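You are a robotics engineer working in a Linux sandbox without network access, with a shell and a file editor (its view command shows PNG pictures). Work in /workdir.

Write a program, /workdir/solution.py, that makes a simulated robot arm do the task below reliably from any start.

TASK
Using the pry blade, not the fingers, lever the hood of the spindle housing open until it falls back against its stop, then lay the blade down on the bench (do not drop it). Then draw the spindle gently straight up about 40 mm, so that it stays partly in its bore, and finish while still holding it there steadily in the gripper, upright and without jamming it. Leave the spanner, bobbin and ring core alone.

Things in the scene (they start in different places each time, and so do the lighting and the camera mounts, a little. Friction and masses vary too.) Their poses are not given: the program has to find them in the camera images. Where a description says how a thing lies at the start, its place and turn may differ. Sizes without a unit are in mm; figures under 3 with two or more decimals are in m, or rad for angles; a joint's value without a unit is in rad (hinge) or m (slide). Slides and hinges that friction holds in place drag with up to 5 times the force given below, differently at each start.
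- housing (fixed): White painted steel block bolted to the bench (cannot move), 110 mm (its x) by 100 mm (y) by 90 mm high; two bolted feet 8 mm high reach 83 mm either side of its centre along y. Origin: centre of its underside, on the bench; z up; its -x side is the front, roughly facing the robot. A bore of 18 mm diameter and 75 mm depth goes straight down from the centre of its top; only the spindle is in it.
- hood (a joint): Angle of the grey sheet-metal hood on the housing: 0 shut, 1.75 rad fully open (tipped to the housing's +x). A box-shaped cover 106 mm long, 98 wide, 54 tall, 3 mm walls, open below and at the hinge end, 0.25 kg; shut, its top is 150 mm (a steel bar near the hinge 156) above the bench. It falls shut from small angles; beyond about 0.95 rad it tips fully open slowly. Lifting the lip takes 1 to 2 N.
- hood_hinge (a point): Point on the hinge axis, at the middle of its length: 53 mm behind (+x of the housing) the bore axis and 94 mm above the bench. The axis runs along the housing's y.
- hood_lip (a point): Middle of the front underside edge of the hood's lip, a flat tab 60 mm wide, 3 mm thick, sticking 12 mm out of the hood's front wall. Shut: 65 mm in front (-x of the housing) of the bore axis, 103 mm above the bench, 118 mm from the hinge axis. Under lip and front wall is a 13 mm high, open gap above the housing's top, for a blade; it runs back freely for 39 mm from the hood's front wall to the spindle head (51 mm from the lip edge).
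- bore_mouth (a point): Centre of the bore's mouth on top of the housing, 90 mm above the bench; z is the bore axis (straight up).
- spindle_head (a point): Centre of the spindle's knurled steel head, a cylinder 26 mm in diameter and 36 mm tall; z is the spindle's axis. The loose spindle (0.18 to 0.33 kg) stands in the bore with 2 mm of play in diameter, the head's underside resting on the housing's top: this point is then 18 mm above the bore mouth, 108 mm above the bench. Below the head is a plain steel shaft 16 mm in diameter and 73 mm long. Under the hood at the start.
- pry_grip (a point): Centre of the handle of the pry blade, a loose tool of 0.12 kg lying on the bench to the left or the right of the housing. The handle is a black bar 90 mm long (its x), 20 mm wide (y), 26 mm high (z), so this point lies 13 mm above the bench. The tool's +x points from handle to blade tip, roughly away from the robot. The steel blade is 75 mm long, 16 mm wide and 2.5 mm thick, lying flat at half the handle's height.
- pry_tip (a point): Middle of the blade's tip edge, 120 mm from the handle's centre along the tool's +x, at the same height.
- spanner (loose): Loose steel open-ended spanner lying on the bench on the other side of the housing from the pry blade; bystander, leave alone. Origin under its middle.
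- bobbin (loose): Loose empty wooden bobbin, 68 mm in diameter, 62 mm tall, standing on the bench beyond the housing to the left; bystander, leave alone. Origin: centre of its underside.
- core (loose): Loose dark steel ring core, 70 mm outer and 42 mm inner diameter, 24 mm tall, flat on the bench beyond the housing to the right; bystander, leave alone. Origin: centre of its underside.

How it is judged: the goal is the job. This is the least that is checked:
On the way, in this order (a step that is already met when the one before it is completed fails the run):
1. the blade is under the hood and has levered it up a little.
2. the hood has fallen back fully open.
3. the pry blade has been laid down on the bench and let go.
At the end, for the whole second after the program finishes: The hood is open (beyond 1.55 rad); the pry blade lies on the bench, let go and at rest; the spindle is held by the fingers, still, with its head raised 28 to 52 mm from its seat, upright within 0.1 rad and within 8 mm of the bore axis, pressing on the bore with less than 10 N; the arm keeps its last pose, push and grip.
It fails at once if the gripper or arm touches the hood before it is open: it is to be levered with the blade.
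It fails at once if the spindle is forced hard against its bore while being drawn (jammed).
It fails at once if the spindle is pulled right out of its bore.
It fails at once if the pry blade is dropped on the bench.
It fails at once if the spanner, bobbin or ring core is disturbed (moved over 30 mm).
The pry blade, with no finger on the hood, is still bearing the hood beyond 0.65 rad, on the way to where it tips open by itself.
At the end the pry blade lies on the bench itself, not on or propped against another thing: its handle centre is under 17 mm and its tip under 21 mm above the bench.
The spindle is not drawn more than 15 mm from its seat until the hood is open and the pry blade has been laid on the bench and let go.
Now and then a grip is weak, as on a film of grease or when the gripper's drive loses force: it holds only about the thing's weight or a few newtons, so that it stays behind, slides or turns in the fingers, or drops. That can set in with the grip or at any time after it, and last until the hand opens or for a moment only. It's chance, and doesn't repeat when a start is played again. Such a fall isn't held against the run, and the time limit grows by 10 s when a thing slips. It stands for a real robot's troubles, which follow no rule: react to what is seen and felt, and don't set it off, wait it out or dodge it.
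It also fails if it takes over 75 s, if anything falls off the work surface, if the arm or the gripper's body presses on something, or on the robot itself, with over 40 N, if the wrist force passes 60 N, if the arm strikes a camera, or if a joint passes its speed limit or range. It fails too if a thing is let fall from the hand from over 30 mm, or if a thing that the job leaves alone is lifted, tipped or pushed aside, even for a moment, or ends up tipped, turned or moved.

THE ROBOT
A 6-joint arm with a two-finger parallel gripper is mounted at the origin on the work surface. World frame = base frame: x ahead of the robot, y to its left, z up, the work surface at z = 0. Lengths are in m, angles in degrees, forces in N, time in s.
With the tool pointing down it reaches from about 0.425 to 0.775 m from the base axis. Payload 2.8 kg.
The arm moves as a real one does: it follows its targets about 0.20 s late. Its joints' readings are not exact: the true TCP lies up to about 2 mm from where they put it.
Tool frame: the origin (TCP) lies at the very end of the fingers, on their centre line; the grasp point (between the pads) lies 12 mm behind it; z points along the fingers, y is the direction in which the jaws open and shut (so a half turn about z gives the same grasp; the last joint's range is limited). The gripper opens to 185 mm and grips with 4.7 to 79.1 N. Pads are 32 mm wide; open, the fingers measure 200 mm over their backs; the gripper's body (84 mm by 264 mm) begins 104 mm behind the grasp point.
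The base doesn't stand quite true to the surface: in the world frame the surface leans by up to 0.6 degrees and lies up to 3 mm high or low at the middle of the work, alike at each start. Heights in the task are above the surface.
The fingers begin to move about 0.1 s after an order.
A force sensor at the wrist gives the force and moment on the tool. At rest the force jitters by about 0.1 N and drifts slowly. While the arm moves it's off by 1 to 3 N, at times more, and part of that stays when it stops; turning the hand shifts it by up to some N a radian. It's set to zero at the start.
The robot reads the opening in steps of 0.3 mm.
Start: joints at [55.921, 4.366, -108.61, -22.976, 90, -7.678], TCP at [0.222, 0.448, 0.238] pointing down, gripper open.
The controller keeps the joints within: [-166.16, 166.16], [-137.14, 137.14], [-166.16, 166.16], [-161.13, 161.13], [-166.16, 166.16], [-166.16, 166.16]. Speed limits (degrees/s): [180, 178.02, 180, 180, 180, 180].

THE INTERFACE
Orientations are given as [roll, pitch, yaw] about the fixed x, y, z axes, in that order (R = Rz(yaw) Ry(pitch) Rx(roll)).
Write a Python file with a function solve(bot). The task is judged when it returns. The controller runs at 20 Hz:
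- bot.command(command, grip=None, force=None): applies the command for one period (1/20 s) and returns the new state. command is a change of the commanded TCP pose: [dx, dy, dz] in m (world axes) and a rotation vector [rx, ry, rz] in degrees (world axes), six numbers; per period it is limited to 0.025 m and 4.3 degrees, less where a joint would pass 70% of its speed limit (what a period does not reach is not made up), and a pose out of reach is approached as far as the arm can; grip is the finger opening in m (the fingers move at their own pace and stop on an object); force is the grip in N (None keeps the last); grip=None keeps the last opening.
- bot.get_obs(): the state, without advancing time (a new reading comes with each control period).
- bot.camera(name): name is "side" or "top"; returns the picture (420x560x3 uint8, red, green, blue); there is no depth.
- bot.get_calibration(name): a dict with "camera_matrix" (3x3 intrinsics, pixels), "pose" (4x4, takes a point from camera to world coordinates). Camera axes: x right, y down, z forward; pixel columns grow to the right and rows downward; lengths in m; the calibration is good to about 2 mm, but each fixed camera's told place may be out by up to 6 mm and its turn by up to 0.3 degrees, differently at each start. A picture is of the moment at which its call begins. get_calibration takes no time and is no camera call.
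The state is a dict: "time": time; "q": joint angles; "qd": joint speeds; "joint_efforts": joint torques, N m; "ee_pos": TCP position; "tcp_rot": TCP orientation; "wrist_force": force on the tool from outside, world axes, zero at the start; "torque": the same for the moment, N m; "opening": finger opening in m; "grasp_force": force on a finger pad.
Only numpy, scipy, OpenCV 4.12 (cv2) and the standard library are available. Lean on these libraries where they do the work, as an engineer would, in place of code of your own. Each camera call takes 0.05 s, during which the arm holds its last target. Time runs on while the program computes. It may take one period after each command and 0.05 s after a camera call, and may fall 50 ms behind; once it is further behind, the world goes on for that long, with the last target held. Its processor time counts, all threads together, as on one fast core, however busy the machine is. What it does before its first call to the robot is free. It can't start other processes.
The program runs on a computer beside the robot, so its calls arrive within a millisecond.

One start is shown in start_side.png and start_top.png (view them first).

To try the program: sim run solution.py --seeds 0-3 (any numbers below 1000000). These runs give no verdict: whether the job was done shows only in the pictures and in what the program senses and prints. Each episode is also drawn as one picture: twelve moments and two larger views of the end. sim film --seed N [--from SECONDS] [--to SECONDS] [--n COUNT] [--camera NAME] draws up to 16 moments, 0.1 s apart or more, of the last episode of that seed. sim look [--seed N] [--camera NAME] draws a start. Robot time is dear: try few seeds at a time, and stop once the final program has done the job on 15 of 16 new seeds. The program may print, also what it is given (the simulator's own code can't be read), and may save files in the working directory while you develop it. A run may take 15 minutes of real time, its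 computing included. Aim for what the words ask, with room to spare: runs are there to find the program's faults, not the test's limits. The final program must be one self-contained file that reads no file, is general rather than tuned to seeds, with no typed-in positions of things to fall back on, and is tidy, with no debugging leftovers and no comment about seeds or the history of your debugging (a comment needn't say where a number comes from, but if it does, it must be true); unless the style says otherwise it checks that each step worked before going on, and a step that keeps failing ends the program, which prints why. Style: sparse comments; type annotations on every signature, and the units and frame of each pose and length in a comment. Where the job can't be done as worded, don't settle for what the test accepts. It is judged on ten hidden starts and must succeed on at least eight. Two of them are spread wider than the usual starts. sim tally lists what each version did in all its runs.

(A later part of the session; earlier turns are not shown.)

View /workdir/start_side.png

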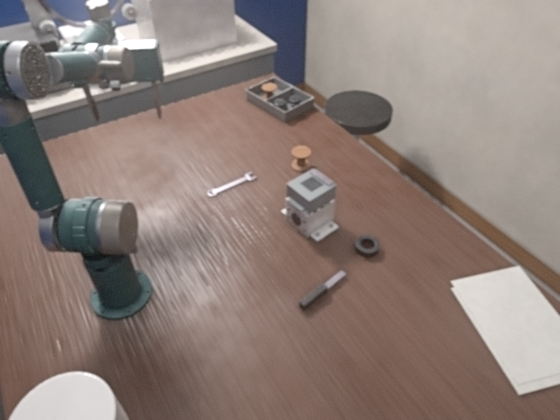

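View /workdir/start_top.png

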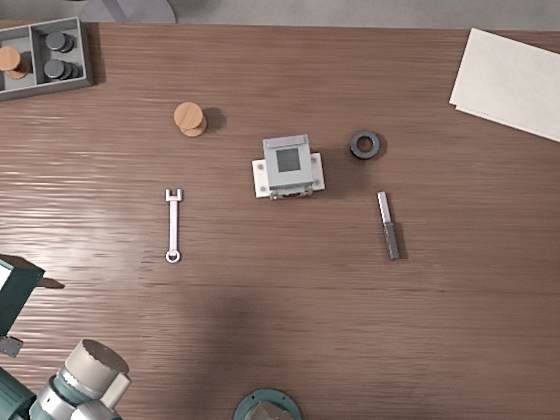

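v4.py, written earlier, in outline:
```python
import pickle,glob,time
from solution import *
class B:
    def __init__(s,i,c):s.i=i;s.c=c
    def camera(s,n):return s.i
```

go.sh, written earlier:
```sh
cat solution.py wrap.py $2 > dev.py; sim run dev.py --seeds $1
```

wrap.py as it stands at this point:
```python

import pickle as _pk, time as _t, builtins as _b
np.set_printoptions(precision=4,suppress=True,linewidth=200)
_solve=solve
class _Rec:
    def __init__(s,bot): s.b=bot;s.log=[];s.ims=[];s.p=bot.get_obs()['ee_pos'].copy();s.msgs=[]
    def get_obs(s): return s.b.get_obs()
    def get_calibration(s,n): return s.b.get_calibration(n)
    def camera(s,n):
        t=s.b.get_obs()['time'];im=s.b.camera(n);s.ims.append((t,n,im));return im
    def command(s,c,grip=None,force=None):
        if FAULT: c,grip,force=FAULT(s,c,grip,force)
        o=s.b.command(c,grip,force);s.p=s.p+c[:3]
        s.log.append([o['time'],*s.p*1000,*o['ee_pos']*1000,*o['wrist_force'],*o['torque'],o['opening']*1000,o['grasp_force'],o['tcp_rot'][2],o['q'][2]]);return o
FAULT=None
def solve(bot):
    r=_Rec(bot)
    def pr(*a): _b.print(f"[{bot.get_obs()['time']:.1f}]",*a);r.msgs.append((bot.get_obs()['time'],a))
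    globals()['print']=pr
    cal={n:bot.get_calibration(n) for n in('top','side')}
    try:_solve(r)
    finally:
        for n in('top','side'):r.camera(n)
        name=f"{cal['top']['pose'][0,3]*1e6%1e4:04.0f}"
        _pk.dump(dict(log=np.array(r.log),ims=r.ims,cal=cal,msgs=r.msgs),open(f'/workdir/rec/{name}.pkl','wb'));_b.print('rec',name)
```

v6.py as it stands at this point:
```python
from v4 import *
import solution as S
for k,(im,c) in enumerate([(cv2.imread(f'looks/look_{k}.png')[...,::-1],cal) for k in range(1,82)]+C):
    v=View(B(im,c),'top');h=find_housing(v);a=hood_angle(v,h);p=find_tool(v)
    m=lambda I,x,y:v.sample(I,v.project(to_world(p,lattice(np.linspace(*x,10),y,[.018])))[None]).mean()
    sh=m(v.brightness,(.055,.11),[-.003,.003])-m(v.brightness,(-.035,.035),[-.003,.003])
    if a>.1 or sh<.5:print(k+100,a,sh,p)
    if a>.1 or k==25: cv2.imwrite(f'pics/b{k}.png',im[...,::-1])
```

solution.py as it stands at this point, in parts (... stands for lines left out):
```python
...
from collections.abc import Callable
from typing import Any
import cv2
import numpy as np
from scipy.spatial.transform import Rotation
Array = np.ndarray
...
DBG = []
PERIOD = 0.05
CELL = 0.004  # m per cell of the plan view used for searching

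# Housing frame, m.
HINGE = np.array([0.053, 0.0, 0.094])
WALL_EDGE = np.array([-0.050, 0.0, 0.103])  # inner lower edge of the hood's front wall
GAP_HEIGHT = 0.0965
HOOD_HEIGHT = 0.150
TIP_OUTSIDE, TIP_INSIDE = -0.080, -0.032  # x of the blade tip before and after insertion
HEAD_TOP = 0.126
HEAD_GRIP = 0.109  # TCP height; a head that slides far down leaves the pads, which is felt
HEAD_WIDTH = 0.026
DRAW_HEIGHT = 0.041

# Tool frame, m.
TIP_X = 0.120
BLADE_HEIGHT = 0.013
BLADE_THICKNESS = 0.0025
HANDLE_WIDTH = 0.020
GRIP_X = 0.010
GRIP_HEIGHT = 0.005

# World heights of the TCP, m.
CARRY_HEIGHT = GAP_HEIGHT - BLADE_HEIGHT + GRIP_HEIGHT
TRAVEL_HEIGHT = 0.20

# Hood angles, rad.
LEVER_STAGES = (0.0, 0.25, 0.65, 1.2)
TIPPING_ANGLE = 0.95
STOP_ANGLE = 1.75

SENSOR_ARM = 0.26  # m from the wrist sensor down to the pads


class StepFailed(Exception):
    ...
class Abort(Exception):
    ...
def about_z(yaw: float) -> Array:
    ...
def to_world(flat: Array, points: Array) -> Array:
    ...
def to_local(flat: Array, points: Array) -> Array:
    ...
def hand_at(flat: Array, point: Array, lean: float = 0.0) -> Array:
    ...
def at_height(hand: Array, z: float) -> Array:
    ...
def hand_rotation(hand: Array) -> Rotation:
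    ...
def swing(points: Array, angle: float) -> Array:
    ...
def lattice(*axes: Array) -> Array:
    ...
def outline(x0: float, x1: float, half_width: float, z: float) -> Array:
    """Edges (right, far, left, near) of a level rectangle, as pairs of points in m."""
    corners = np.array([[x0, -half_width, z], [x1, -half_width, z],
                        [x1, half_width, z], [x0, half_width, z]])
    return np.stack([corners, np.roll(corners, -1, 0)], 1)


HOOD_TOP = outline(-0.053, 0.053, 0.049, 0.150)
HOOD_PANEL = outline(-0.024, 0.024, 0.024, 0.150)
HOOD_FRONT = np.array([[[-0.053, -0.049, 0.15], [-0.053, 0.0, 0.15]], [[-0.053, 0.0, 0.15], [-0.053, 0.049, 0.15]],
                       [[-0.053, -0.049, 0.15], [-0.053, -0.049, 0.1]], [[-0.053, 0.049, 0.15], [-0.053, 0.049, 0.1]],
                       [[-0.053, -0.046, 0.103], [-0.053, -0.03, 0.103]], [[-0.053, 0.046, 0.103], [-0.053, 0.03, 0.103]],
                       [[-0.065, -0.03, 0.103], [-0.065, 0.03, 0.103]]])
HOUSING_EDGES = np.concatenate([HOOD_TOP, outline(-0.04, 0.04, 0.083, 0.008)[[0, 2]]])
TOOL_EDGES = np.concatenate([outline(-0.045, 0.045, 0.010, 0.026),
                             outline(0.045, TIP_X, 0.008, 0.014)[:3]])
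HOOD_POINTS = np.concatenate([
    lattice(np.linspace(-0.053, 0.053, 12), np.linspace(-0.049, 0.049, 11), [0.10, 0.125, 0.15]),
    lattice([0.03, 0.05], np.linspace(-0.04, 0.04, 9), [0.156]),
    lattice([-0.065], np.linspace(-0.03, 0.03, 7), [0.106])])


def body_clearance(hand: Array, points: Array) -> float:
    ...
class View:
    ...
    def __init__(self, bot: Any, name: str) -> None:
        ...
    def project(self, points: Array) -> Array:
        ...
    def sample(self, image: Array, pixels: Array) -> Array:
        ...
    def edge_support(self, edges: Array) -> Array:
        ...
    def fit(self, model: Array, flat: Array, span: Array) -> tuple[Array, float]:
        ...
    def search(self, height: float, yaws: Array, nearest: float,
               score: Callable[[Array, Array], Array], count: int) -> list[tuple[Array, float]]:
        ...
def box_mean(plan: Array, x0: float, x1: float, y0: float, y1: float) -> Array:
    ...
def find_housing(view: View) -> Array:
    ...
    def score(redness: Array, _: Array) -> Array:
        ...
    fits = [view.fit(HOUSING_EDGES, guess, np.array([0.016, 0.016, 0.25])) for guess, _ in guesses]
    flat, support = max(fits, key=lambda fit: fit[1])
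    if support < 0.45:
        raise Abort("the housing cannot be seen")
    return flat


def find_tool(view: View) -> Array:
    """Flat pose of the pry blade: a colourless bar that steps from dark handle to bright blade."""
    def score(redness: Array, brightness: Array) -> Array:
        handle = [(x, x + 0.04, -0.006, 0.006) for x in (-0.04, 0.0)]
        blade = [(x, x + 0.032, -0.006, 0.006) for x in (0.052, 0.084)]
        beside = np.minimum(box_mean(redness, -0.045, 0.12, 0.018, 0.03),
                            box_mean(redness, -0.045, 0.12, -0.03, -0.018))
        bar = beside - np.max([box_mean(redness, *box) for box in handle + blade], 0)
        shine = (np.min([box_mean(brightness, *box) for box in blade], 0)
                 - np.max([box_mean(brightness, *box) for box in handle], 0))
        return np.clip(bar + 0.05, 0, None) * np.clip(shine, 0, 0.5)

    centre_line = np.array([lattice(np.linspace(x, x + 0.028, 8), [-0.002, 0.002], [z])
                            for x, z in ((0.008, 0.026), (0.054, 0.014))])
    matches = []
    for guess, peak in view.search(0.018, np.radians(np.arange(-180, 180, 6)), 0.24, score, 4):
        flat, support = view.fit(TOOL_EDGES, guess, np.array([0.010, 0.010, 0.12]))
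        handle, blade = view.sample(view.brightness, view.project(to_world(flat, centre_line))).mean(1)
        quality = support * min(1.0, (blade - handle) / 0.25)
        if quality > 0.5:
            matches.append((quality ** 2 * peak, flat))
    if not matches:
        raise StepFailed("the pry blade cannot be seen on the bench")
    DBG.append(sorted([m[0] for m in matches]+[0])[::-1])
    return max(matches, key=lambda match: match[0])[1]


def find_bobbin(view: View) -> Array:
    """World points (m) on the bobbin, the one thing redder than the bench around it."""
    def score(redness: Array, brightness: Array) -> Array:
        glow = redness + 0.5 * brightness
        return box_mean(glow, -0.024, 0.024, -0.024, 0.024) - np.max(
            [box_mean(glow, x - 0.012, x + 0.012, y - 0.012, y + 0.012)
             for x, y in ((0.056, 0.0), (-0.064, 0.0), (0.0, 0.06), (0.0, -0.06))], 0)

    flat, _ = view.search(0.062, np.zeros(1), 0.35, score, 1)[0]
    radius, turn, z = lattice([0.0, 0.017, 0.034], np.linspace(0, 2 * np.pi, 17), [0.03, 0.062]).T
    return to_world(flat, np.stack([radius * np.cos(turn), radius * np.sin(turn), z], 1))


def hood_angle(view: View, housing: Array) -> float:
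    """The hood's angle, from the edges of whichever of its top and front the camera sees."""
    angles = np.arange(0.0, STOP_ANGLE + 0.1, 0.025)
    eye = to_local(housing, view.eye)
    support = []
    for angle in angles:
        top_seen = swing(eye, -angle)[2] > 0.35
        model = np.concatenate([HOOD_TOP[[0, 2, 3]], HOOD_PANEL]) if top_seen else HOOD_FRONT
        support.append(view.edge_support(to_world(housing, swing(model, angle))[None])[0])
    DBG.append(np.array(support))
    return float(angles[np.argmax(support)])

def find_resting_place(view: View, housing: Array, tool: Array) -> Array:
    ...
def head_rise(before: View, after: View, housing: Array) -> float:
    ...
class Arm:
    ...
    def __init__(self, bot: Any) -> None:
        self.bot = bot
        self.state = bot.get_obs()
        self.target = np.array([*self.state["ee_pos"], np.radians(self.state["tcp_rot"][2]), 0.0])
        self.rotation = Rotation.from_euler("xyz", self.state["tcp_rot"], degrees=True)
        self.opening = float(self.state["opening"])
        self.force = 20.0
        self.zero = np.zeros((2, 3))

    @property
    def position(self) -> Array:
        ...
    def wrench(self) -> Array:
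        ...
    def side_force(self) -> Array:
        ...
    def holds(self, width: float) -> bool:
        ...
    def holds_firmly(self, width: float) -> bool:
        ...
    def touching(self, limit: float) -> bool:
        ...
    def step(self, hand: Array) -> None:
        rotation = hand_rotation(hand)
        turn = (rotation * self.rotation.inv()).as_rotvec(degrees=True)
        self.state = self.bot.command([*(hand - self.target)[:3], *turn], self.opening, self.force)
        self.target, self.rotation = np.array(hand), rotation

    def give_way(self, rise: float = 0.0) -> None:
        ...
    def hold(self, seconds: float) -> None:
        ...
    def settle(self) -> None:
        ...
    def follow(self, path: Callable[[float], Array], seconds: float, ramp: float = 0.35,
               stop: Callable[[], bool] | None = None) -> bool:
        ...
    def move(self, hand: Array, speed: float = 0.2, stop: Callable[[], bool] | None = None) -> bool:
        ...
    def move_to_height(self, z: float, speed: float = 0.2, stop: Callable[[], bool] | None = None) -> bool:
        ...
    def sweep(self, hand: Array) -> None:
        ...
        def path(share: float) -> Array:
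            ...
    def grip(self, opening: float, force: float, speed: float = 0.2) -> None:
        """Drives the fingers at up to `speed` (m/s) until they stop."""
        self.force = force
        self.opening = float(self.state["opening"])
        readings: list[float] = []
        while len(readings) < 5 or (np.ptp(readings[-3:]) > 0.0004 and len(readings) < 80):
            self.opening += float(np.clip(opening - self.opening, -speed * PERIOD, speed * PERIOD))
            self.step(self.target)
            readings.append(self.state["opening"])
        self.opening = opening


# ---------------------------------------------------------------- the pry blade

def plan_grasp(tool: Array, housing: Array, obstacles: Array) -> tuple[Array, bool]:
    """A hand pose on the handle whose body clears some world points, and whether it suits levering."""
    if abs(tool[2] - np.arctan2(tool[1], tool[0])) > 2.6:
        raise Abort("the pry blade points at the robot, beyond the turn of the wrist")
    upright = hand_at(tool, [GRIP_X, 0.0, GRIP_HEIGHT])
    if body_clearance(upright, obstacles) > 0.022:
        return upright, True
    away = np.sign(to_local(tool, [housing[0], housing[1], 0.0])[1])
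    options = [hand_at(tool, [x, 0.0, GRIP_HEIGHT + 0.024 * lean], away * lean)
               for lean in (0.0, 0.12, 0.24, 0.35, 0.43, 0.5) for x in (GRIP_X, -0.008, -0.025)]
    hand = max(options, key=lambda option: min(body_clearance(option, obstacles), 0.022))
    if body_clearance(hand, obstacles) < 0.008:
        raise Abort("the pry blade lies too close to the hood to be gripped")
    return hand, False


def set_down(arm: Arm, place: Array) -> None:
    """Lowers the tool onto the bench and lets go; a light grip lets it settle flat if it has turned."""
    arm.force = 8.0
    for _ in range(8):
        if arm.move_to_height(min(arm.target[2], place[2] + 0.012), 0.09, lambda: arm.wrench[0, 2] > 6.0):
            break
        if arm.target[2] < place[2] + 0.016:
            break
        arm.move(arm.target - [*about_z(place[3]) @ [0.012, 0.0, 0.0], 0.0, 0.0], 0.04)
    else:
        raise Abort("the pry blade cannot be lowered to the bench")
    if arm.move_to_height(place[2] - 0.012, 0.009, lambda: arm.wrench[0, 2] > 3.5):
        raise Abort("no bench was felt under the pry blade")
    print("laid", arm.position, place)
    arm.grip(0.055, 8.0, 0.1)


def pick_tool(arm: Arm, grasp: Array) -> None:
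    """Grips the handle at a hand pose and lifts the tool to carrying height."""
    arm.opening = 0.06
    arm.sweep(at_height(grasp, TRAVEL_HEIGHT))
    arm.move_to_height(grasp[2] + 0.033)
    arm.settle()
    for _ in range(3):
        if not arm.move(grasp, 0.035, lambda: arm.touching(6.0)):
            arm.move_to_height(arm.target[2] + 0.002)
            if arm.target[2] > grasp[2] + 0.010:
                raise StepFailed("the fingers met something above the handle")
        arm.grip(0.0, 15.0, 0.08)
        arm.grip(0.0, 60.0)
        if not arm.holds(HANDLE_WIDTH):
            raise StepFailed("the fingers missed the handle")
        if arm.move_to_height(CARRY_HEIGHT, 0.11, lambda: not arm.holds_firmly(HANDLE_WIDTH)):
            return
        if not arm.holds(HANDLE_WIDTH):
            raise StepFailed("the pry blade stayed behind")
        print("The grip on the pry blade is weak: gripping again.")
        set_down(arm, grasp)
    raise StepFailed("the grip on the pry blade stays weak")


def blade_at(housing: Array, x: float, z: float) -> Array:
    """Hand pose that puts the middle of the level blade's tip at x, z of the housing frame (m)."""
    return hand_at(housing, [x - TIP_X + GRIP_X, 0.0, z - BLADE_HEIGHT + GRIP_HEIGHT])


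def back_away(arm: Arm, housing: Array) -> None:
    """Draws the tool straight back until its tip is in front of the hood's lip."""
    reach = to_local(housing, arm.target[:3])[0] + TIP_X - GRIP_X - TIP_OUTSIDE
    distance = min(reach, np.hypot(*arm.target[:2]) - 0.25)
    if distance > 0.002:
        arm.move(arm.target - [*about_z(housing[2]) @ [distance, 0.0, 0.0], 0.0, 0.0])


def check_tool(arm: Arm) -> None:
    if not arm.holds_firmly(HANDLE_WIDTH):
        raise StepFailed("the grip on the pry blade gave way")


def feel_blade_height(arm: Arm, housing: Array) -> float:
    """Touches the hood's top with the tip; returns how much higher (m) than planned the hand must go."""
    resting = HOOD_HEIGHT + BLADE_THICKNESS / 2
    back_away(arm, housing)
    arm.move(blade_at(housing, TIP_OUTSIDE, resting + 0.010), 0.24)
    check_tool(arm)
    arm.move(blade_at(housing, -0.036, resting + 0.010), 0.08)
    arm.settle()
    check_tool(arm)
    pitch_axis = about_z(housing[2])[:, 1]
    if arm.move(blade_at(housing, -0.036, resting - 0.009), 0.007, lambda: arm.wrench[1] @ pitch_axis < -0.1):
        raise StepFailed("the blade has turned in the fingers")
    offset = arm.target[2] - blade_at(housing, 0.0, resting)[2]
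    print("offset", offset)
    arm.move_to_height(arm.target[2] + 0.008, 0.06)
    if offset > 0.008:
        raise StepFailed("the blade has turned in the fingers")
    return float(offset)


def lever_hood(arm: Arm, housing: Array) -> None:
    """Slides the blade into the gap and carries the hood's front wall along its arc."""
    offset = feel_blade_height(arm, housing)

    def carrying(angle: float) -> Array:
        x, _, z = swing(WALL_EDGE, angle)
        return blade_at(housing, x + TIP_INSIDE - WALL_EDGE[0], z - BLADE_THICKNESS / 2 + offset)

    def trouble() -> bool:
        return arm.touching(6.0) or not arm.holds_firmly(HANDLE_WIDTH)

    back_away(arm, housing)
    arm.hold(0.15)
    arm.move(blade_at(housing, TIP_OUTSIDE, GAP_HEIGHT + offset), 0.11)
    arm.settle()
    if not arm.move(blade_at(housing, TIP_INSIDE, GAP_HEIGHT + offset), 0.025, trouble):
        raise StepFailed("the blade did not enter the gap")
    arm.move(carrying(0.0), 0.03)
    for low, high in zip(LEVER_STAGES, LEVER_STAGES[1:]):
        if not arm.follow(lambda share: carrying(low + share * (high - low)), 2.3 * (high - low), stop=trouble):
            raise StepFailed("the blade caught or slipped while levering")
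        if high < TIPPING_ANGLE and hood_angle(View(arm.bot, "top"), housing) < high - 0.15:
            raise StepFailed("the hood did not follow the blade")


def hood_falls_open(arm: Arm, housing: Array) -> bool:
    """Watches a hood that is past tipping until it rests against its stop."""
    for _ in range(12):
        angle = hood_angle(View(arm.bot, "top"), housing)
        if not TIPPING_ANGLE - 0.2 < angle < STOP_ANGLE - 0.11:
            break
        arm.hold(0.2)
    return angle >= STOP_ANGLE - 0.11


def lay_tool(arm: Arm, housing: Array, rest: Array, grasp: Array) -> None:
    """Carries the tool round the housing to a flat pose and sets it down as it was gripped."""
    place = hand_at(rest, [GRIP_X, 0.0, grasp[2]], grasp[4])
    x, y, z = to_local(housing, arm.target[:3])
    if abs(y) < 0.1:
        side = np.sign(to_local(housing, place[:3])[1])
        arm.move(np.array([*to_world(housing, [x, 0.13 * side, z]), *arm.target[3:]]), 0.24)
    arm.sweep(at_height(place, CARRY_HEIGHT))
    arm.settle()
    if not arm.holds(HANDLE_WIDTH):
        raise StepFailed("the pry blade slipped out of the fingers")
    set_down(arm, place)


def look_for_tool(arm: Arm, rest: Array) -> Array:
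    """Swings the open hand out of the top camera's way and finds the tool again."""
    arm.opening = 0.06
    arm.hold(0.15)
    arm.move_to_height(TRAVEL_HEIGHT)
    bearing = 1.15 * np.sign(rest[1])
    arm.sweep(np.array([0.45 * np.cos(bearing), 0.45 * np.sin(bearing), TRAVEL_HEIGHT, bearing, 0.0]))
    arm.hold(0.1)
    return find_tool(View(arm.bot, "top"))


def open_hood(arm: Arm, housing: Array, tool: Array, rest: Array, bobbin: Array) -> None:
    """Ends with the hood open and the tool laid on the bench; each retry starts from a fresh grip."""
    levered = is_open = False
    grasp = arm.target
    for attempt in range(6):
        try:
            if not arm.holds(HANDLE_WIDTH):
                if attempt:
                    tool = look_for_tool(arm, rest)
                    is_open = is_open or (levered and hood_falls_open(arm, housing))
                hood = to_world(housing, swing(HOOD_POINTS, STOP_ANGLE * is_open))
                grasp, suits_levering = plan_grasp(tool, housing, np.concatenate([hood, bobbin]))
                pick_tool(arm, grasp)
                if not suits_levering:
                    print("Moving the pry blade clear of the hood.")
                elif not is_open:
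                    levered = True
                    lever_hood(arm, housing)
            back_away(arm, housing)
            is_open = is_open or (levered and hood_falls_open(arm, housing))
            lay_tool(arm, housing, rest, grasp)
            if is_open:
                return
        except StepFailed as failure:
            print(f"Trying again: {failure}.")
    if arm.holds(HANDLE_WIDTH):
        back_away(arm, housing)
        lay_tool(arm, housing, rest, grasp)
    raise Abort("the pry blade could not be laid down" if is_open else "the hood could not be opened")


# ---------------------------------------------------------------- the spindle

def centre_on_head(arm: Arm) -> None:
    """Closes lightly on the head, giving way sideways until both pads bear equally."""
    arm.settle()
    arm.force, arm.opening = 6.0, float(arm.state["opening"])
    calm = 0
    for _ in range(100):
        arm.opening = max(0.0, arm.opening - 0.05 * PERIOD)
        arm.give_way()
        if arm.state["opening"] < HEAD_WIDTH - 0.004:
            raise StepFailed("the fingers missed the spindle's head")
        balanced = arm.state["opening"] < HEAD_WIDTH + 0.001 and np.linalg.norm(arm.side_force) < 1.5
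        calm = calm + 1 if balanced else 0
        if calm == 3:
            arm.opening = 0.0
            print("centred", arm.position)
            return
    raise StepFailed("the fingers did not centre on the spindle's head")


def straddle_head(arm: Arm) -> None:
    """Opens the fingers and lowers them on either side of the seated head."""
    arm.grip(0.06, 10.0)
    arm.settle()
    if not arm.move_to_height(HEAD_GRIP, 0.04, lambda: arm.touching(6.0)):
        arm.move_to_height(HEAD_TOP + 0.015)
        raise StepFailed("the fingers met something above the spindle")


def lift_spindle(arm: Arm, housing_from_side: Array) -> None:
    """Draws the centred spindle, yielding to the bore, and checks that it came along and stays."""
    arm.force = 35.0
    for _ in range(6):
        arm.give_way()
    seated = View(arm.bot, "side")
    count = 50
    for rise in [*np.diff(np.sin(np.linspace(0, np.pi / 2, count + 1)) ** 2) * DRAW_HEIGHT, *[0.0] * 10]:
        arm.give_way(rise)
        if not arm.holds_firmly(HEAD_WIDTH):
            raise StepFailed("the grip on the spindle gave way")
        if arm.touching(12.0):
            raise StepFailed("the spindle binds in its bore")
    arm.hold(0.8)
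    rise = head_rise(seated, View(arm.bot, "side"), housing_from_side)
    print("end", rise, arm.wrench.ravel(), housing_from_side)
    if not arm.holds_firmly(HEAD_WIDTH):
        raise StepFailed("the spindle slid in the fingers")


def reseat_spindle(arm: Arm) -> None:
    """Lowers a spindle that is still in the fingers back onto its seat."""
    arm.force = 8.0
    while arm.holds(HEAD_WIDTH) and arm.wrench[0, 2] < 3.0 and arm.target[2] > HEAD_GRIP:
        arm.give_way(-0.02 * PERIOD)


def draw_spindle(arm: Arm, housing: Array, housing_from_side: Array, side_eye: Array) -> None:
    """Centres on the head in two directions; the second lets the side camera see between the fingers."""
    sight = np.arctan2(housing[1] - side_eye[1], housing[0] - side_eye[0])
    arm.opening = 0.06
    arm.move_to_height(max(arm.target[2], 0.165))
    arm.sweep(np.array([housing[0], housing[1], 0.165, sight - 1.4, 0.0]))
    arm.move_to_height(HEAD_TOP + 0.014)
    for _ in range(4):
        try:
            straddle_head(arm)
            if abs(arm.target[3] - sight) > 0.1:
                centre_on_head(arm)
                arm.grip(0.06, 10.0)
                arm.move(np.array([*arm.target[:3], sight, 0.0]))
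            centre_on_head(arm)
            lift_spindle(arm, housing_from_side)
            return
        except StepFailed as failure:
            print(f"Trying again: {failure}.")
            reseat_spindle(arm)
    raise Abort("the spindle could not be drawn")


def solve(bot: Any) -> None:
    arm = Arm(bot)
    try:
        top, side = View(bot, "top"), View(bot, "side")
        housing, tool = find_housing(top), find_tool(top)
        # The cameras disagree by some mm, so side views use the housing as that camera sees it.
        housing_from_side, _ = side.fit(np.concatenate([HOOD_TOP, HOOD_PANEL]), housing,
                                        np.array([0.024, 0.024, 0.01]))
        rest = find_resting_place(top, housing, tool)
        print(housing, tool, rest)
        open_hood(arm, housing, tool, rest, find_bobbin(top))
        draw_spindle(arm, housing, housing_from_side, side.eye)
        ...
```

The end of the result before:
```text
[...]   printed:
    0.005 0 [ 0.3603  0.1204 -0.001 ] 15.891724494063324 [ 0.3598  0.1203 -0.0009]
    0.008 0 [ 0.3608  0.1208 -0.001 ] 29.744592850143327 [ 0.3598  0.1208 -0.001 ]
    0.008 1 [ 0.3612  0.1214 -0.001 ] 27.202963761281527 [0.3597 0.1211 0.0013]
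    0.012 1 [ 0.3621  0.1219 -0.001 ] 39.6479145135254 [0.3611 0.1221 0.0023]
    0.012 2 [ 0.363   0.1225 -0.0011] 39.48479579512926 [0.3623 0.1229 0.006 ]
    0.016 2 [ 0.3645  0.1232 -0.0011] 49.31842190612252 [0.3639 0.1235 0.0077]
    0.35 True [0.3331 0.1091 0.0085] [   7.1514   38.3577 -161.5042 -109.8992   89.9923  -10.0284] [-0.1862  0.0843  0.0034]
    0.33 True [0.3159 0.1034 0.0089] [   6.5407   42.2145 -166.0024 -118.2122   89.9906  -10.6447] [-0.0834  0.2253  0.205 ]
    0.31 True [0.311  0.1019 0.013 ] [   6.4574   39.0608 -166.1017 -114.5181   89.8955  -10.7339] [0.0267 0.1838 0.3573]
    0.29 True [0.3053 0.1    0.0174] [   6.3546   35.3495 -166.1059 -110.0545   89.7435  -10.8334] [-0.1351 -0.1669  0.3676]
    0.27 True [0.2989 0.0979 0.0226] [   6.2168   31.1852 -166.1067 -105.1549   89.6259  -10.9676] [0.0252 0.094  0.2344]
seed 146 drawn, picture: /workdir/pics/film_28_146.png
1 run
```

```bash
cd /workdir; python3 - <<'E'
s=open('solution.py').read()
def rep(a,b):
    global s
    assert a in s,a
    s=s.replace(a,b)
rep('''        self.zero = np.zeros((2, 3))
''','''        self.zero = np.zeros((2, 3))
        self.grip_doubtful = False  # whether what is held may have moved in the fingers
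''')
rep('''        self.target, self.rotation = np.array(hand), rotation
''','''        self.target, self.rotation = np.array(hand), rotation
        self.grip_doubtful |= self.state["grasp_force"] < 0.5 * self.force
''')
rep('''        self.opening = opening

''','''        self.opening = opening
        self.grip_doubtful = False

    def ease_grip(self, force: float) -> None:
        """Lowers the grip force by stages; a sudden cut lets the load slide."""
        while self.force > force:
            self.force = max(force, 0.75 * self.force)
            self.step(self.target)

''')
i=s.index("def plan_grasp");j=s.index("def blade_at")
s=s[:i]+'''def plan_grasp(tool: Array, housing: Array, obstacles: Array) -> tuple[Array, bool]:
    """A hand pose on the handle whose body clears some world points, and whether it suits levering."""
    def room(hand: Array) -> float:
        return min(body_clearance(hand, obstacles), np.hypot(hand[0], hand[1]) - 0.315, 0.022)

    if abs(tool[2] - np.arctan2(tool[1], tool[0])) > 2.6:
        raise Abort("the pry blade points at the robot, beyond the turn of the wrist")
    away = np.sign(to_local(tool, [housing[0], housing[1], 0.0])[1])
    options = [hand_at(tool, [x, 0.0, GRIP_HEIGHT + 0.024 * lean], away * lean)
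               for lean in (0.0, 0.12, 0.24, 0.35, 0.43, 0.5) for x in (GRIP_X, -0.008, -0.025, 0.03)]
    best = int(np.argmax([room(option) for option in options]))
    if room(options[best]) < 0.008:
        raise Abort("the pry blade lies too close to the hood or the base to be gripped")
    return options[best], best == 0


def set_down(arm: Arm, place: Array) -> None:
    """Lowers the tool onto the bench and lets go; a light grip lets it settle flat if it has turned."""
    def landed() -> bool:
        return arm.wrench[0, 2] > 3.5

    arm.ease_grip(14.0)
    # A tool that has slid down to the fingertips lands early, and hard.
    slow_from = place[2] + (0.026 if arm.grip_doubtful else 0.010)
    for _ in range(10):
        if arm.target[2] < slow_from + 0.004 or arm.move_to_height(
                slow_from, 0.05 if arm.grip_doubtful else 0.09, landed):
            break
        arm.move(arm.target - [*about_z(place[3]) @ [0.012, 0.0, -0.002], 0.0, 0.0], 0.04)
    else:
        raise Abort("the pry blade cannot be lowered to the bench")
    if arm.move_to_height(place[2] - 0.012, 0.0075, landed):
        raise Abort("no bench was felt under the pry blade")
    print("laid", arm.position, place)
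    arm.grip(0.055, 14.0, 0.1)


def pick_tool(arm: Arm, grasp: Array) -> None:
    """Grips the handle at a hand pose and lifts the tool to carrying height."""
    arm.opening = 0.06
    above = at_height(grasp, grasp[2] + 0.033)
    if np.hypot(*(grasp - arm.target)[:2]) > 0.06:
        arm.sweep(at_height(grasp, TRAVEL_HEIGHT))
    else:
        arm.move_to_height(above[2] + 0.01)
    arm.move(above)
    arm.settle()
    for _ in range(3):
        if not arm.move(grasp, 0.035, lambda: arm.touching(6.0)):
            arm.move_to_height(arm.target[2] + 0.002)
            if arm.target[2] > grasp[2] + 0.010:
                raise StepFailed("the fingers met something above the handle")
        arm.grip(0.0, 15.0, 0.08)
        arm.grip(0.0, 60.0)
        if not arm.holds(HANDLE_WIDTH):
            raise StepFailed("the fingers missed the handle")
        if arm.move_to_height(CARRY_HEIGHT, 0.11, lambda: not arm.holds_firmly(HANDLE_WIDTH)):
            return
        if not arm.holds(HANDLE_WIDTH):
            raise StepFailed("the pry blade stayed behind")
        print("The grip on the pry blade is weak: gripping again.")
        set_down(arm, grasp)
    raise StepFailed("the grip on the pry blade stays weak")


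'''+s[j:]
rep('''def lay_tool(arm: Arm, housing: Array, rest: Array, grasp: Array) -> None:
    """Carries the tool round the housing to a flat pose and sets it down as it was gripped."""
''','''def lay_tool(arm: Arm, housing: Array, rest: Array, grasp: Array) -> None:
    """Carries the tool round the housing to a flat pose and sets it down at the grasp's lean."""
''')
rep('''    set_down(arm, place)


def look''','''    set_down(arm, place)


def look''')
i=s.index("def open_hood");j=s.index("# ---------------------------------------------------------------- the spindle")
s=s[:i]+'''def open_hood(arm: Arm, housing: Array, tool: Array, rest: Array, bobbin: Array) -> None:
    """Ends with the hood open and the tool laid on the bench; each retry starts from a fresh grip."""
    levered = is_open = False
    tool_known = True
    grasp = arm.target
    for _ in range(7):
        try:
            if not arm.holds(HANDLE_WIDTH):
                if not tool_known:
                    tool = look_for_tool(arm, rest)
                    is_open = is_open or (levered and hood_falls_open(arm, housing))
                hood = to_world(housing, swing(HOOD_POINTS, STOP_ANGLE * is_open))
                grasp, suits_levering = plan_grasp(tool, housing, np.concatenate([hood, bobbin]))
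                pick_tool(arm, grasp)
                if not suits_levering:
                    print("Moving the pry blade to where it can be gripped upright.")
                elif not is_open:
                    levered = True
                    lever_hood(arm, housing)
            back_away(arm, housing)
            is_open = is_open or (levered and hood_falls_open(arm, housing))
            tool_known = not (arm.grip_doubtful or levered)
            lay_tool(arm, housing, rest, grasp)
            if is_open:
                return
            centre = to_world(rest, [GRIP_X - to_local(tool, grasp[:3])[0], 0.0, 0.0])
            tool = np.array([centre[0], centre[1], rest[2]])
        except StepFailed as failure:
            print(f"Trying again: {failure}.")
            tool_known, arm.grip_doubtful = False, True
    if arm.holds(HANDLE_WIDTH):
        back_away(arm, housing)
        lay_tool(arm, housing, rest, grasp)
    raise Abort("the pry blade could not be laid down" if is_open else "the hood could not be opened")


'''+s[j:]
i=s.index("def centre_on_head");j=s.index("def solve")
s=s[:i]+'''def centre_on_head(arm: Arm) -> None:
    """Closes lightly on the head, giving way sideways until both pads bear equally."""
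    arm.force, arm.opening = 6.0, float(arm.state["opening"])
    calm = 0
    for _ in range(100):
        arm.opening = max(0.0, arm.opening - 0.05 * PERIOD)
        arm.give_way()
        if arm.state["opening"] < HEAD_WIDTH - 0.004:
            raise StepFailed("the fingers missed the spindle's head")
        balanced = arm.state["opening"] < HEAD_WIDTH + 0.001 and np.linalg.norm(arm.side_force) < 1.5
        calm = calm + 1 if balanced else 0
        if calm == 3:
            arm.opening = 0.0
            print("centred", arm.position, arm.wrench[0])
            return
    raise StepFailed("the fingers did not centre on the spindle's head")


def grip_spindle(arm: Arm, sight: float) -> None:
    """Centres on the head from two directions and ends gripping it, heading along `sight`."""
    arm.grip(0.06, 10.0)
    arm.settle()
    if not arm.move_to_height(HEAD_GRIP, 0.035, lambda: arm.touching(6.0)):
        arm.move_to_height(HEAD_TOP + 0.012)
        raise StepFailed("the fingers met something above the spindle")
    if abs(arm.target[3] - sight) > 0.1:
        centre_on_head(arm)
        arm.grip(0.06, 10.0)
        arm.move(np.array([*arm.target[:3], sight, 0.0]))
        arm.settle()
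    centre_on_head(arm)
    if arm.touching(2.5):
        # Centring has tilted the spindle in its play: let it stand up again.
        arm.grip(HEAD_WIDTH + 0.008, 10.0)
        centre_on_head(arm)
    arm.force = 35.0
    for _ in range(4):
        arm.give_way()


def lift_spindle(arm: Arm, housing_from_side: Array) -> None:
    """Draws the spindle, pausing to yield where it rubs, and checks that it came along and stays."""
    seated = View(arm.bot, "side")
    rises = [*np.diff(np.sin(np.linspace(0, np.pi / 2, 49)) ** 2) * DRAW_HEIGHT, *[0.0] * 10]
    for _ in range(len(rises) + 60):
        arm.give_way(rises.pop(0) if np.linalg.norm(arm.side_force) < 4.0 else 0.0)
        if not arm.holds_firmly(HEAD_WIDTH):
            raise StepFailed("the grip on the spindle gave way")
        if arm.touching(14.0) or not rises:
            break
    if rises:
        raise StepFailed("the spindle binds in its bore")
    arm.hold(0.7)
    rise = head_rise(seated, View(arm.bot, "side"), housing_from_side)
    print("end", rise, arm.wrench.ravel(), housing_from_side)
    if not arm.holds_firmly(HEAD_WIDTH) or rise < DRAW_HEIGHT - 0.008:
        raise StepFailed("the spindle slid in the fingers")


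def reseat_spindle(arm: Arm) -> None:
    """Lowers a spindle that is still in the fingers back onto its seat."""
    arm.ease_grip(10.0)
    while arm.holds(HEAD_WIDTH) and arm.wrench[0, 2] < 1.5 and arm.target[2] > HEAD_GRIP:
        arm.give_way(-0.012 * PERIOD)


def draw_spindle(arm: Arm, housing: Array, housing_from_side: Array, side_eye: Array) -> None:
    """Ends holding the drawn spindle, the hand turned so that the side camera sees between the fingers."""
    sight = np.arctan2(housing[1] - side_eye[1], housing[0] - side_eye[0])
    arm.opening = 0.06
    arm.move_to_height(0.165)
    arm.sweep(np.array([housing[0], housing[1], 0.165, sight - 1.4, 0.0]))
    arm.move_to_height(HEAD_TOP + 0.012)
    for _ in range(5):
        try:
            grip_spindle(arm, sight)
            lift_spindle(arm, housing_from_side)
            return
        except StepFailed as failure:
            print(f"Trying again: {failure}.")
            reseat_spindle(arm)
    raise Abort("the spindle could not be drawn")


'''+s[j:]
open('solution.py','w').write(s)
s=open('wrap.py').read()
s=s.replace("o['q'][2]]);return o","o['q'][2]])\n        if np.linalg.norm(o['wrist_force'])>28: _pk.dump(dict(log=np.array(s.log)),open('/workdir/rec_hard.pkl','wb'));print('HARD',o['wrist_force'])\n        if getattr(s,'fake',0): o=dict(o,grasp_force=s.fake)\n        return o")
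open('wrap.py','w').write(s)
E
cat > f_carry.py <<'E'

def FAULT(s,c,g,f):
    o=s.b.get_obs()
    if not hasattr(s,'t0') and f==60 and o['ee_pos'][2]>.115: s.t0=o['time'];print('INJECT drop')
    if hasattr(s,'t0') and o['time']<s.t0+.3: g=.023
    return c,g,f
E
cat > f_lever.py <<'E'

def FAULT(s,c,g,f):
    import sys
    fr=sys._getframe();names=[]
    while fr: names.append((fr.f_code.co_name,fr.f_locals.get('high')));fr=fr.f_back
    if not hasattr(s,'on') and ('lever_hood',HIGH) in names: s.on=1;print('INJECT weak')
    if getattr(s,'on',0):
        if g>.001: s.on=0;s.fake=0
        else: s.fake=f;f=max(4.7,min(f,getattr(s,'lf',60)*.7));s.lf=f;g=WG
    return c,g,f
HIGH=.25;WG=0.0
E
cat > f_spin.py <<'E'

def FAULT(s,c,g,f):
    o=s.b.get_obs()
    if not hasattr(s,'t0') and f==35 and o['ee_pos'][2]>.111: s.t0=o['time'];print('INJECT slide')
    s.fake=0
    if hasattr(s,'t0') and o['time']<s.t0+1.1:
        s.fake=35
        if o['time']<s.t0+.4: g=.0268
    return c,g,f
E
sh go.sh 147 f_carry.py; sh go.sh 145 f_lever.py; sh go.sh 146 f_spin.py
```

```text
seed 147: ran (20.41 s, 1.76 s of it while the program computed)
  peaks (forces smoothed over 0.04 s; joint_speed as a share of its limit): {'wrist_N': 2.31, 'joint_speed': 0.33}
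  printed:
    [0.5] [0.5193 0.0129 0.0376] [ 0.3784 -0.3128 -0.793 ] [ 0.3735 -0.1921 -0.4752]
    [9.0] INJECT drop
    [9.6] Trying again: the grip on the pry blade gave way.
    [12.1] Trying again: the pry blade cannot be seen on the bench.
    [13.6] Trying again: the pry blade cannot be seen on the bench.
    [15.0] Trying again: the pry blade cannot be seen on the bench.
    [16.3] Trying again: the pry blade cannot be seen on the bench.
    [17.7] Trying again: the pry blade cannot be seen on the bench.
    [19.0] Trying again: the pry blade cannot be seen on the bench.
    [19.0] Stopped: the hood could not be opened.
    rec 1873
seed 147 drawn, picture: /workdir/pics/film_29_147.png
1 run
seed 145: stopped at 75.00 s: out of time (75.0 s, 0.59 s of it while the program computed)
  peaks (forces smoothed over 0.04 s; joint_speed as a share of its limit): {'wrist_N': 17.72, 'joint_speed': 0.43}
  printed:
    [0.5] [ 0.5106 -0.0452 -0.1782] [ 0.5442  0.1509 -0.2942] [0.3849 0.1681 0.4117]
    [6.5] Moving the pry blade to where it can be gripped upright.
    [11.5] laid [0.395  0.1725 0.0096] [ 0.3941  0.1721  0.0079  0.4117 -0.12  ]
    [20.6] offset 0.00102121083623391
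    [25.0] INJECT weak
    [25.9] Trying again: the hood did not follow the blade.
    [33.2] laid [0.3947 0.1726 0.0066] [ 0.3941  0.1721  0.005   0.4117 -0.    ]
    [41.4] The grip on the pry blade is weak: gripping again.
    [42.2] laid [0.3979 0.1746 0.0058] [ 0.3972  0.1741  0.005   0.4139 -0.    ]
    [49.3] offset 0.0013465854808950295
    [62.7] laid [0.3951 0.1727 0.0061] [ 0.3941  0.1721  0.005   0.4117 -0.    ]
    [67.8] centred [ 0.5108 -0.045   0.1098] [-0.9127 -0.9782  0.1829]
    [71.3] centred [ 0.5119 -0.0462  0.1098] [-0.1875 -1.2755  6.735 ]
    [72.1] centred [ 0.5125 -0.0463  0.1095] [-0.7347  0.0197 -0.3424]
seed 145 drawn, picture: /workdir/pics/film_30_145.png
1 run
seed 146: ran (46.52 s, 0.27 s of it while the program computed)
  peaks (forces smoothed over 0.04 s; joint_speed as a share of its limit): {'wrist_N': 17.3, 'joint_speed': 0.43}
  printed:
    [0.4] [ 0.5837  0.1    -0.0833] [ 0.418  -0.3693 -0.4014] [ 0.4164 -0.0546 -0.1303]
    [13.4] offset -0.0021112093865182646
    [26.8] laid [ 0.4273 -0.0556  0.0047] [ 0.4264 -0.0559  0.005  -0.1303  0.    ]
    [33.0] centred [0.5819 0.0958 0.1083] [ 1.2429 -0.9331  5.606 ]
    [36.6] centred [0.5817 0.0933 0.1097] [ 1.4991 -0.4872  0.5204]
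    [37.5] INJECT slide
    [38.1] Trying again: the grip on the spindle gave way.
    [40.9] centred [0.5827 0.0931 0.1098] [-0.087   0.1478  0.149 ]
    [45.1] end 0.04 [-0.301   0.0875 -2.3162 -0.0033 -0.0064  0.0061] [ 0.5742  0.0865 -0.0892]
    [45.1] Done: the hood is open, the pry blade is on the bench and the spindle is held drawn.
    rec 3254
seed 146 drawn, picture: /workdir/pics/film_31_146.png
1 run
```

```bash
cd /workdir; python3 -c "
import pickle,cv2,numpy as np
D=pickle.load(open('rec/1873.pkl','rb'))
cv2.imwrite('pics/z.png',cv2.resize(np.hstack([D['ims'][-2][2],D['ims'][-1][2]])[...,::-1],None,fx=1.6,fy=1.6,interpolation=cv2.INTER_CUBIC))"; sim film --seed 145 --from 24 --to 34 --n 12
```

View /workdir/pics/z.png

```text
picture: /workdir/pics/part_1_145.png
```

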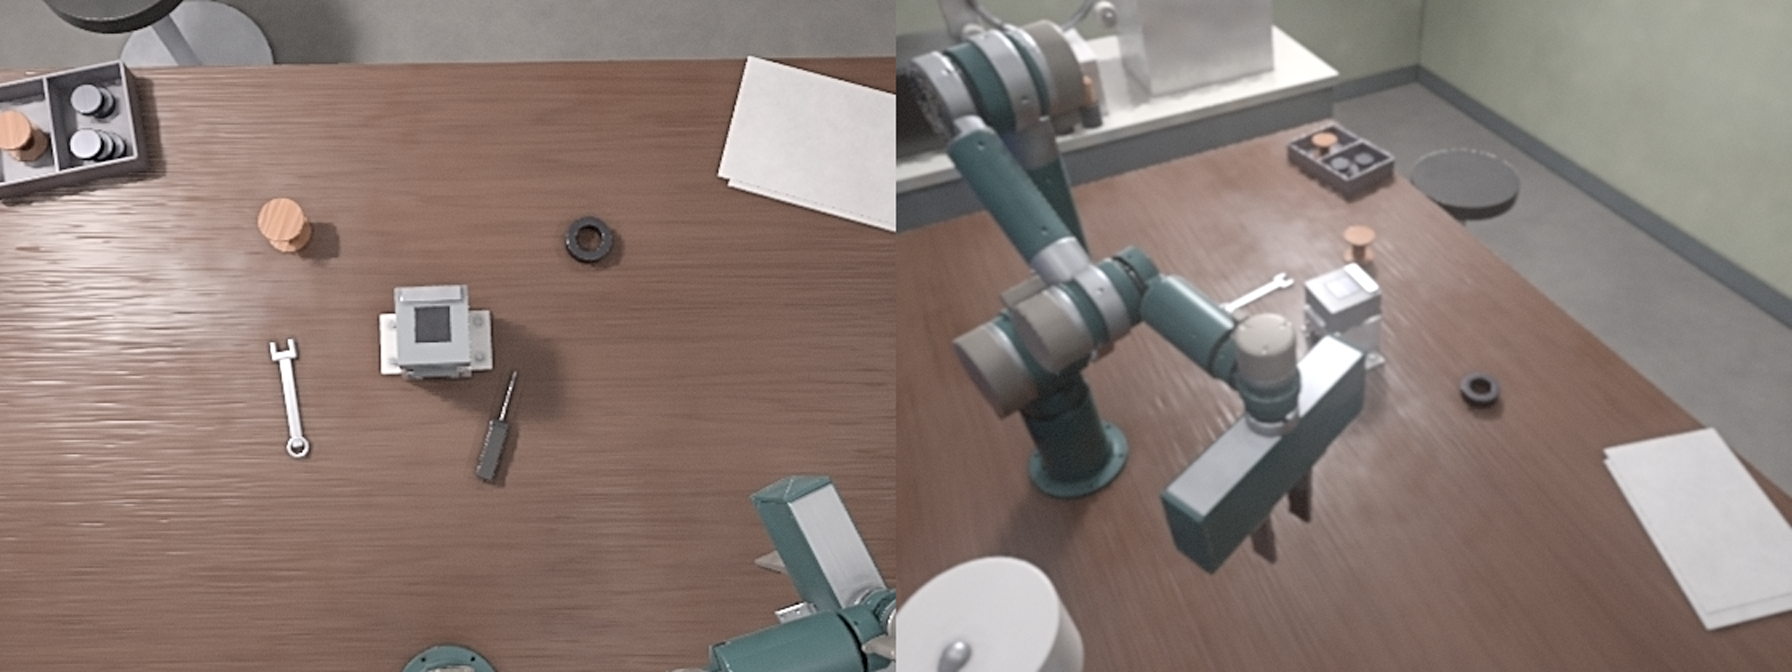

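```bash
cd /workdir; python3 - <<'E'
s=open('solution.py').read()
def rep(a,b):
    global s
    assert a in s,a
    s=s.replace(a,b)
rep("HOOD_POINTS =",'''TOPPLED_TOOL_EDGES = np.concatenate([outline(-0.045, 0.045, 0.013, 0.020),
                                     outline(0.048, TIP_X, 0.002, 0.016)[[0, 2]]])
HOOD_POINTS =''')
rep('''def find_tool(view: View) -> Array:
    """Flat pose of the pry blade: a colourless bar that steps from dark handle to bright blade."""''','''def find_level_tool(view: View) -> Array | None:
    """Flat pose of the pry blade: a colourless bar that steps from dark handle to bright blade."""''')
rep('''    if not matches:
        raise StepFailed("the pry blade cannot be seen on the bench")
    DBG.append(sorted([m[0] for m in matches]+[0])[::-1])
    return max(matches, key=lambda match: match[0])[1]
''','''    DBG.append(sorted([m[0] for m in matches]+[0])[::-1])
    return max(matches, key=lambda match: match[0])[1] if matches else None


def find_toppled_tool(view: View) -> Array | None:
    """Flat pose of the pry blade on its side: a dark, colourless bar with a thin line at one end."""
    def score(redness: Array, brightness: Array) -> Array:
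        handle = [(x, x + 0.04, -0.01, 0.01) for x in (-0.04, 0.0)]
        around = [(-0.044, 0.044, 0.02, 0.032), (-0.044, 0.044, -0.032, -0.02), (-0.068, -0.056, -0.012, 0.012),
                  (0.056, 0.116, 0.008, 0.02), (0.056, 0.116, -0.02, -0.008)]
        bench = np.min([box_mean(redness, *box) for box in around], 0)
        bar = bench - np.max([box_mean(redness, *box) for box in handle], 0)
        line = bench - box_mean(redness, 0.056, 0.116, -0.004, 0.004)
        dark = box_mean(brightness, -0.04, 0.04, -0.01, 0.01) < box_mean(brightness, -0.06, 0.06, -0.06, 0.06) + 0.1
        return np.where(dark, bar + np.minimum(line, bar), -1.0)

    guess, peak = view.search(0.016, np.radians(np.arange(-180, 180, 4)), 0.24, score, 1)[0]
    flat, support = view.fit(TOPPLED_TOOL_EDGES, guess, np.array([0.008, 0.008, 0.08]))
    DBG.append((flat, peak, support))
    return flat if peak > 0.25 and support > 0.45 else None


def find_tool(view: View) -> Array:
    for finder in (find_level_tool, find_toppled_tool):
        flat = finder(view)
        if flat is not None:
            return flat
    raise StepFailed("the pry blade cannot be seen on the bench")
''')
rep('''BLADE_HEIGHT = 0.013
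BLADE_THICKNESS = 0.0025
''','''BLADE_LEVEL = (0.01175, 0.01425)  # z of the blade's underside and top
BLADE_ON_EDGE = (0.002, 0.018)  # the same when the tool has fallen on its side
''')
rep("CARRY_HEIGHT = GAP_HEIGHT - BLADE_HEIGHT + GRIP_HEIGHT","CARRY_HEIGHT = 0.088")
rep("GAP_HEIGHT = 0.0965\n","GAP = (0.090, 0.103)  # z of the housing's top and of the lip's underside\nFRONT_X = -0.055\n")
rep("LEVER_STAGES = (0.0, 0.25, 0.65, 1.2)","LEVER_STAGES = (0.25, 0.65, 1.2)")
i=s.index("def blade_at");j=s.index("def back_away")
s=s[:i]+'''def tool_at(housing: Array, tip_x: float, z: float) -> Array:
    """Hand pose that puts the tool's tip at tip_x and its underside at z of the housing frame (m)."""
    return hand_at(housing, [tip_x - TIP_X + GRIP_X, 0.0, z + GRIP_HEIGHT])


'''+s[j:]
i=s.index("def feel_blade_height");j=s.index("def hood_falls_open")
s=s[:i]+'''def feel_blade_height(arm: Arm, housing: Array, underside: float) -> float:
    """Touches the hood's top with the tip; returns how much higher (m) than planned the hand must go."""
    resting = HOOD_HEIGHT - underside
    back_away(arm, housing)
    arm.move(tool_at(housing, TIP_OUTSIDE, resting + 0.009), 0.24)
    check_tool(arm)
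    arm.move(tool_at(housing, -0.036, resting + 0.009), 0.08)
    arm.settle()
    check_tool(arm)
    pitch_axis = about_z(housing[2])[:, 1]
    missed = arm.move(tool_at(housing, -0.036, resting - 0.009), 0.007, lambda: arm.wrench[1] @ pitch_axis < -0.1)
    offset = arm.target[2] - GRIP_HEIGHT - resting
    print("offset", offset)
    arm.move_to_height(arm.target[2] + 0.008, 0.06)
    if missed or offset > 0.007:
        raise StepFailed("the blade has turned in the fingers")
    return float(offset)


def lever_hood(arm: Arm, housing: Array) -> None:
    """Slides the blade into the gap and carries the hood's front wall along its arc."""
    on_edge = arm.state["opening"] > HANDLE_WIDTH + 0.003
    blade = np.array(BLADE_ON_EDGE if on_edge else BLADE_LEVEL)
    underside, top = blade - feel_blade_height(arm, housing, blade[0])

    def carrying(angle: float) -> Array:
        x, _, z = swing(WALL_EDGE, angle)
        return tool_at(housing, x + TIP_INSIDE - WALL_EDGE[0], z - top)

    def trouble() -> bool:
        return arm.touching(6.0) or not arm.holds_firmly(HANDLE_WIDTH)

    height = GAP[1] - 0.005 - top
    back_away(arm, housing)
    arm.hold(0.1)
    arm.move(tool_at(housing, TIP_OUTSIDE, height), 0.11)
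    arm.settle()
    if on_edge:
        # Too tall for the gap: feel for the housing's front and raise the lip before sliding in.
        if arm.move(tool_at(housing, FRONT_X + 0.015, height), 0.012, lambda: abs(arm.side_force).max() > 1.5):
            raise StepFailed("the blade did not find the housing's front")
        arm.move(arm.target - [*about_z(housing[2]) @ [0.002, 0.0, 0.0], 0.0, 0.0])
        print("front", to_local(housing, arm.target[:3])[0] + TIP_X - GRIP_X)
        height = GAP[0] + 0.005 - underside
        arm.move_to_height(height + GRIP_HEIGHT, 0.025)
        arm.hold(0.2)
    if not arm.move(tool_at(housing, TIP_INSIDE, height), 0.025, trouble):
        raise StepFailed("the blade did not enter the gap")
    angles = [(height + top - GAP[1]) / (HINGE[0] - WALL_EDGE[0]), *LEVER_STAGES]
    for low, high in zip(angles, angles[1:]):
        if not arm.follow(lambda share: carrying(low + share * (high - low)), 2.3 * (high - low), stop=trouble):
            raise StepFailed("the blade caught or slipped while levering")
        if high < TIPPING_ANGLE and hood_angle(View(arm.bot, "top"), housing) < high - 0.15:
            raise StepFailed("the hood did not follow the blade")


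'''+s[j:]
rep('''    arm.move_to_height(TRAVEL_HEIGHT)
    bearing''','''    arm.move_to_height(TRAVEL_HEIGHT, 0.26)
    bearing''')
open('solution.py','w').write(s)
E
cat > v8.py <<'E'
from v4 import *
D=pickle.load(open('rec/1873.pkl','rb'))
for t,n,im in D['ims'][2:5]:
    v=View(B(im,D['cal']['top']),'');t=time.process_time();print(find_level_tool(v),find_toppled_tool(v),DBG[-1],time.process_time()-t)
R=[]
for k,(im,c) in enumerate([(cv2.imread(f'looks/look_{k}.png')[...,::-1],cal) for k in range(1,82,2)]):
    v=View(B(im,c),'');p=find_level_tool(v);find_toppled_tool(v);f,pk,s=DBG[-1];R.append([np.hypot(*(f-p)[:2]),pk,s,*f])
R=np.array(R);print(R[R[:,0]>.03]);print(R[R[:,0]<.03].min(0))
E
python3 v8.py
```

```text
None [ 0.357 -0.07  -0.316] (array([ 0.357, -0.07 , -0.316]), 0.9412010312080383, 0.7345676406553578) 0.8848364459999998
None [ 0.357 -0.07  -0.316] (array([ 0.357, -0.07 , -0.316]), 0.9385204315185547, 0.7366814411824941) 0.8989994169999997
None [ 0.357 -0.07  -0.316] (array([ 0.357, -0.07 , -0.316]), 0.9435604810714722, 0.7358704086894988) 1.025406712
[[ 0.075  0.557  0.642  0.37   0.357 -2.689]]
[ 0.001  0.565  0.541  0.337 -0.36  -0.665]
```

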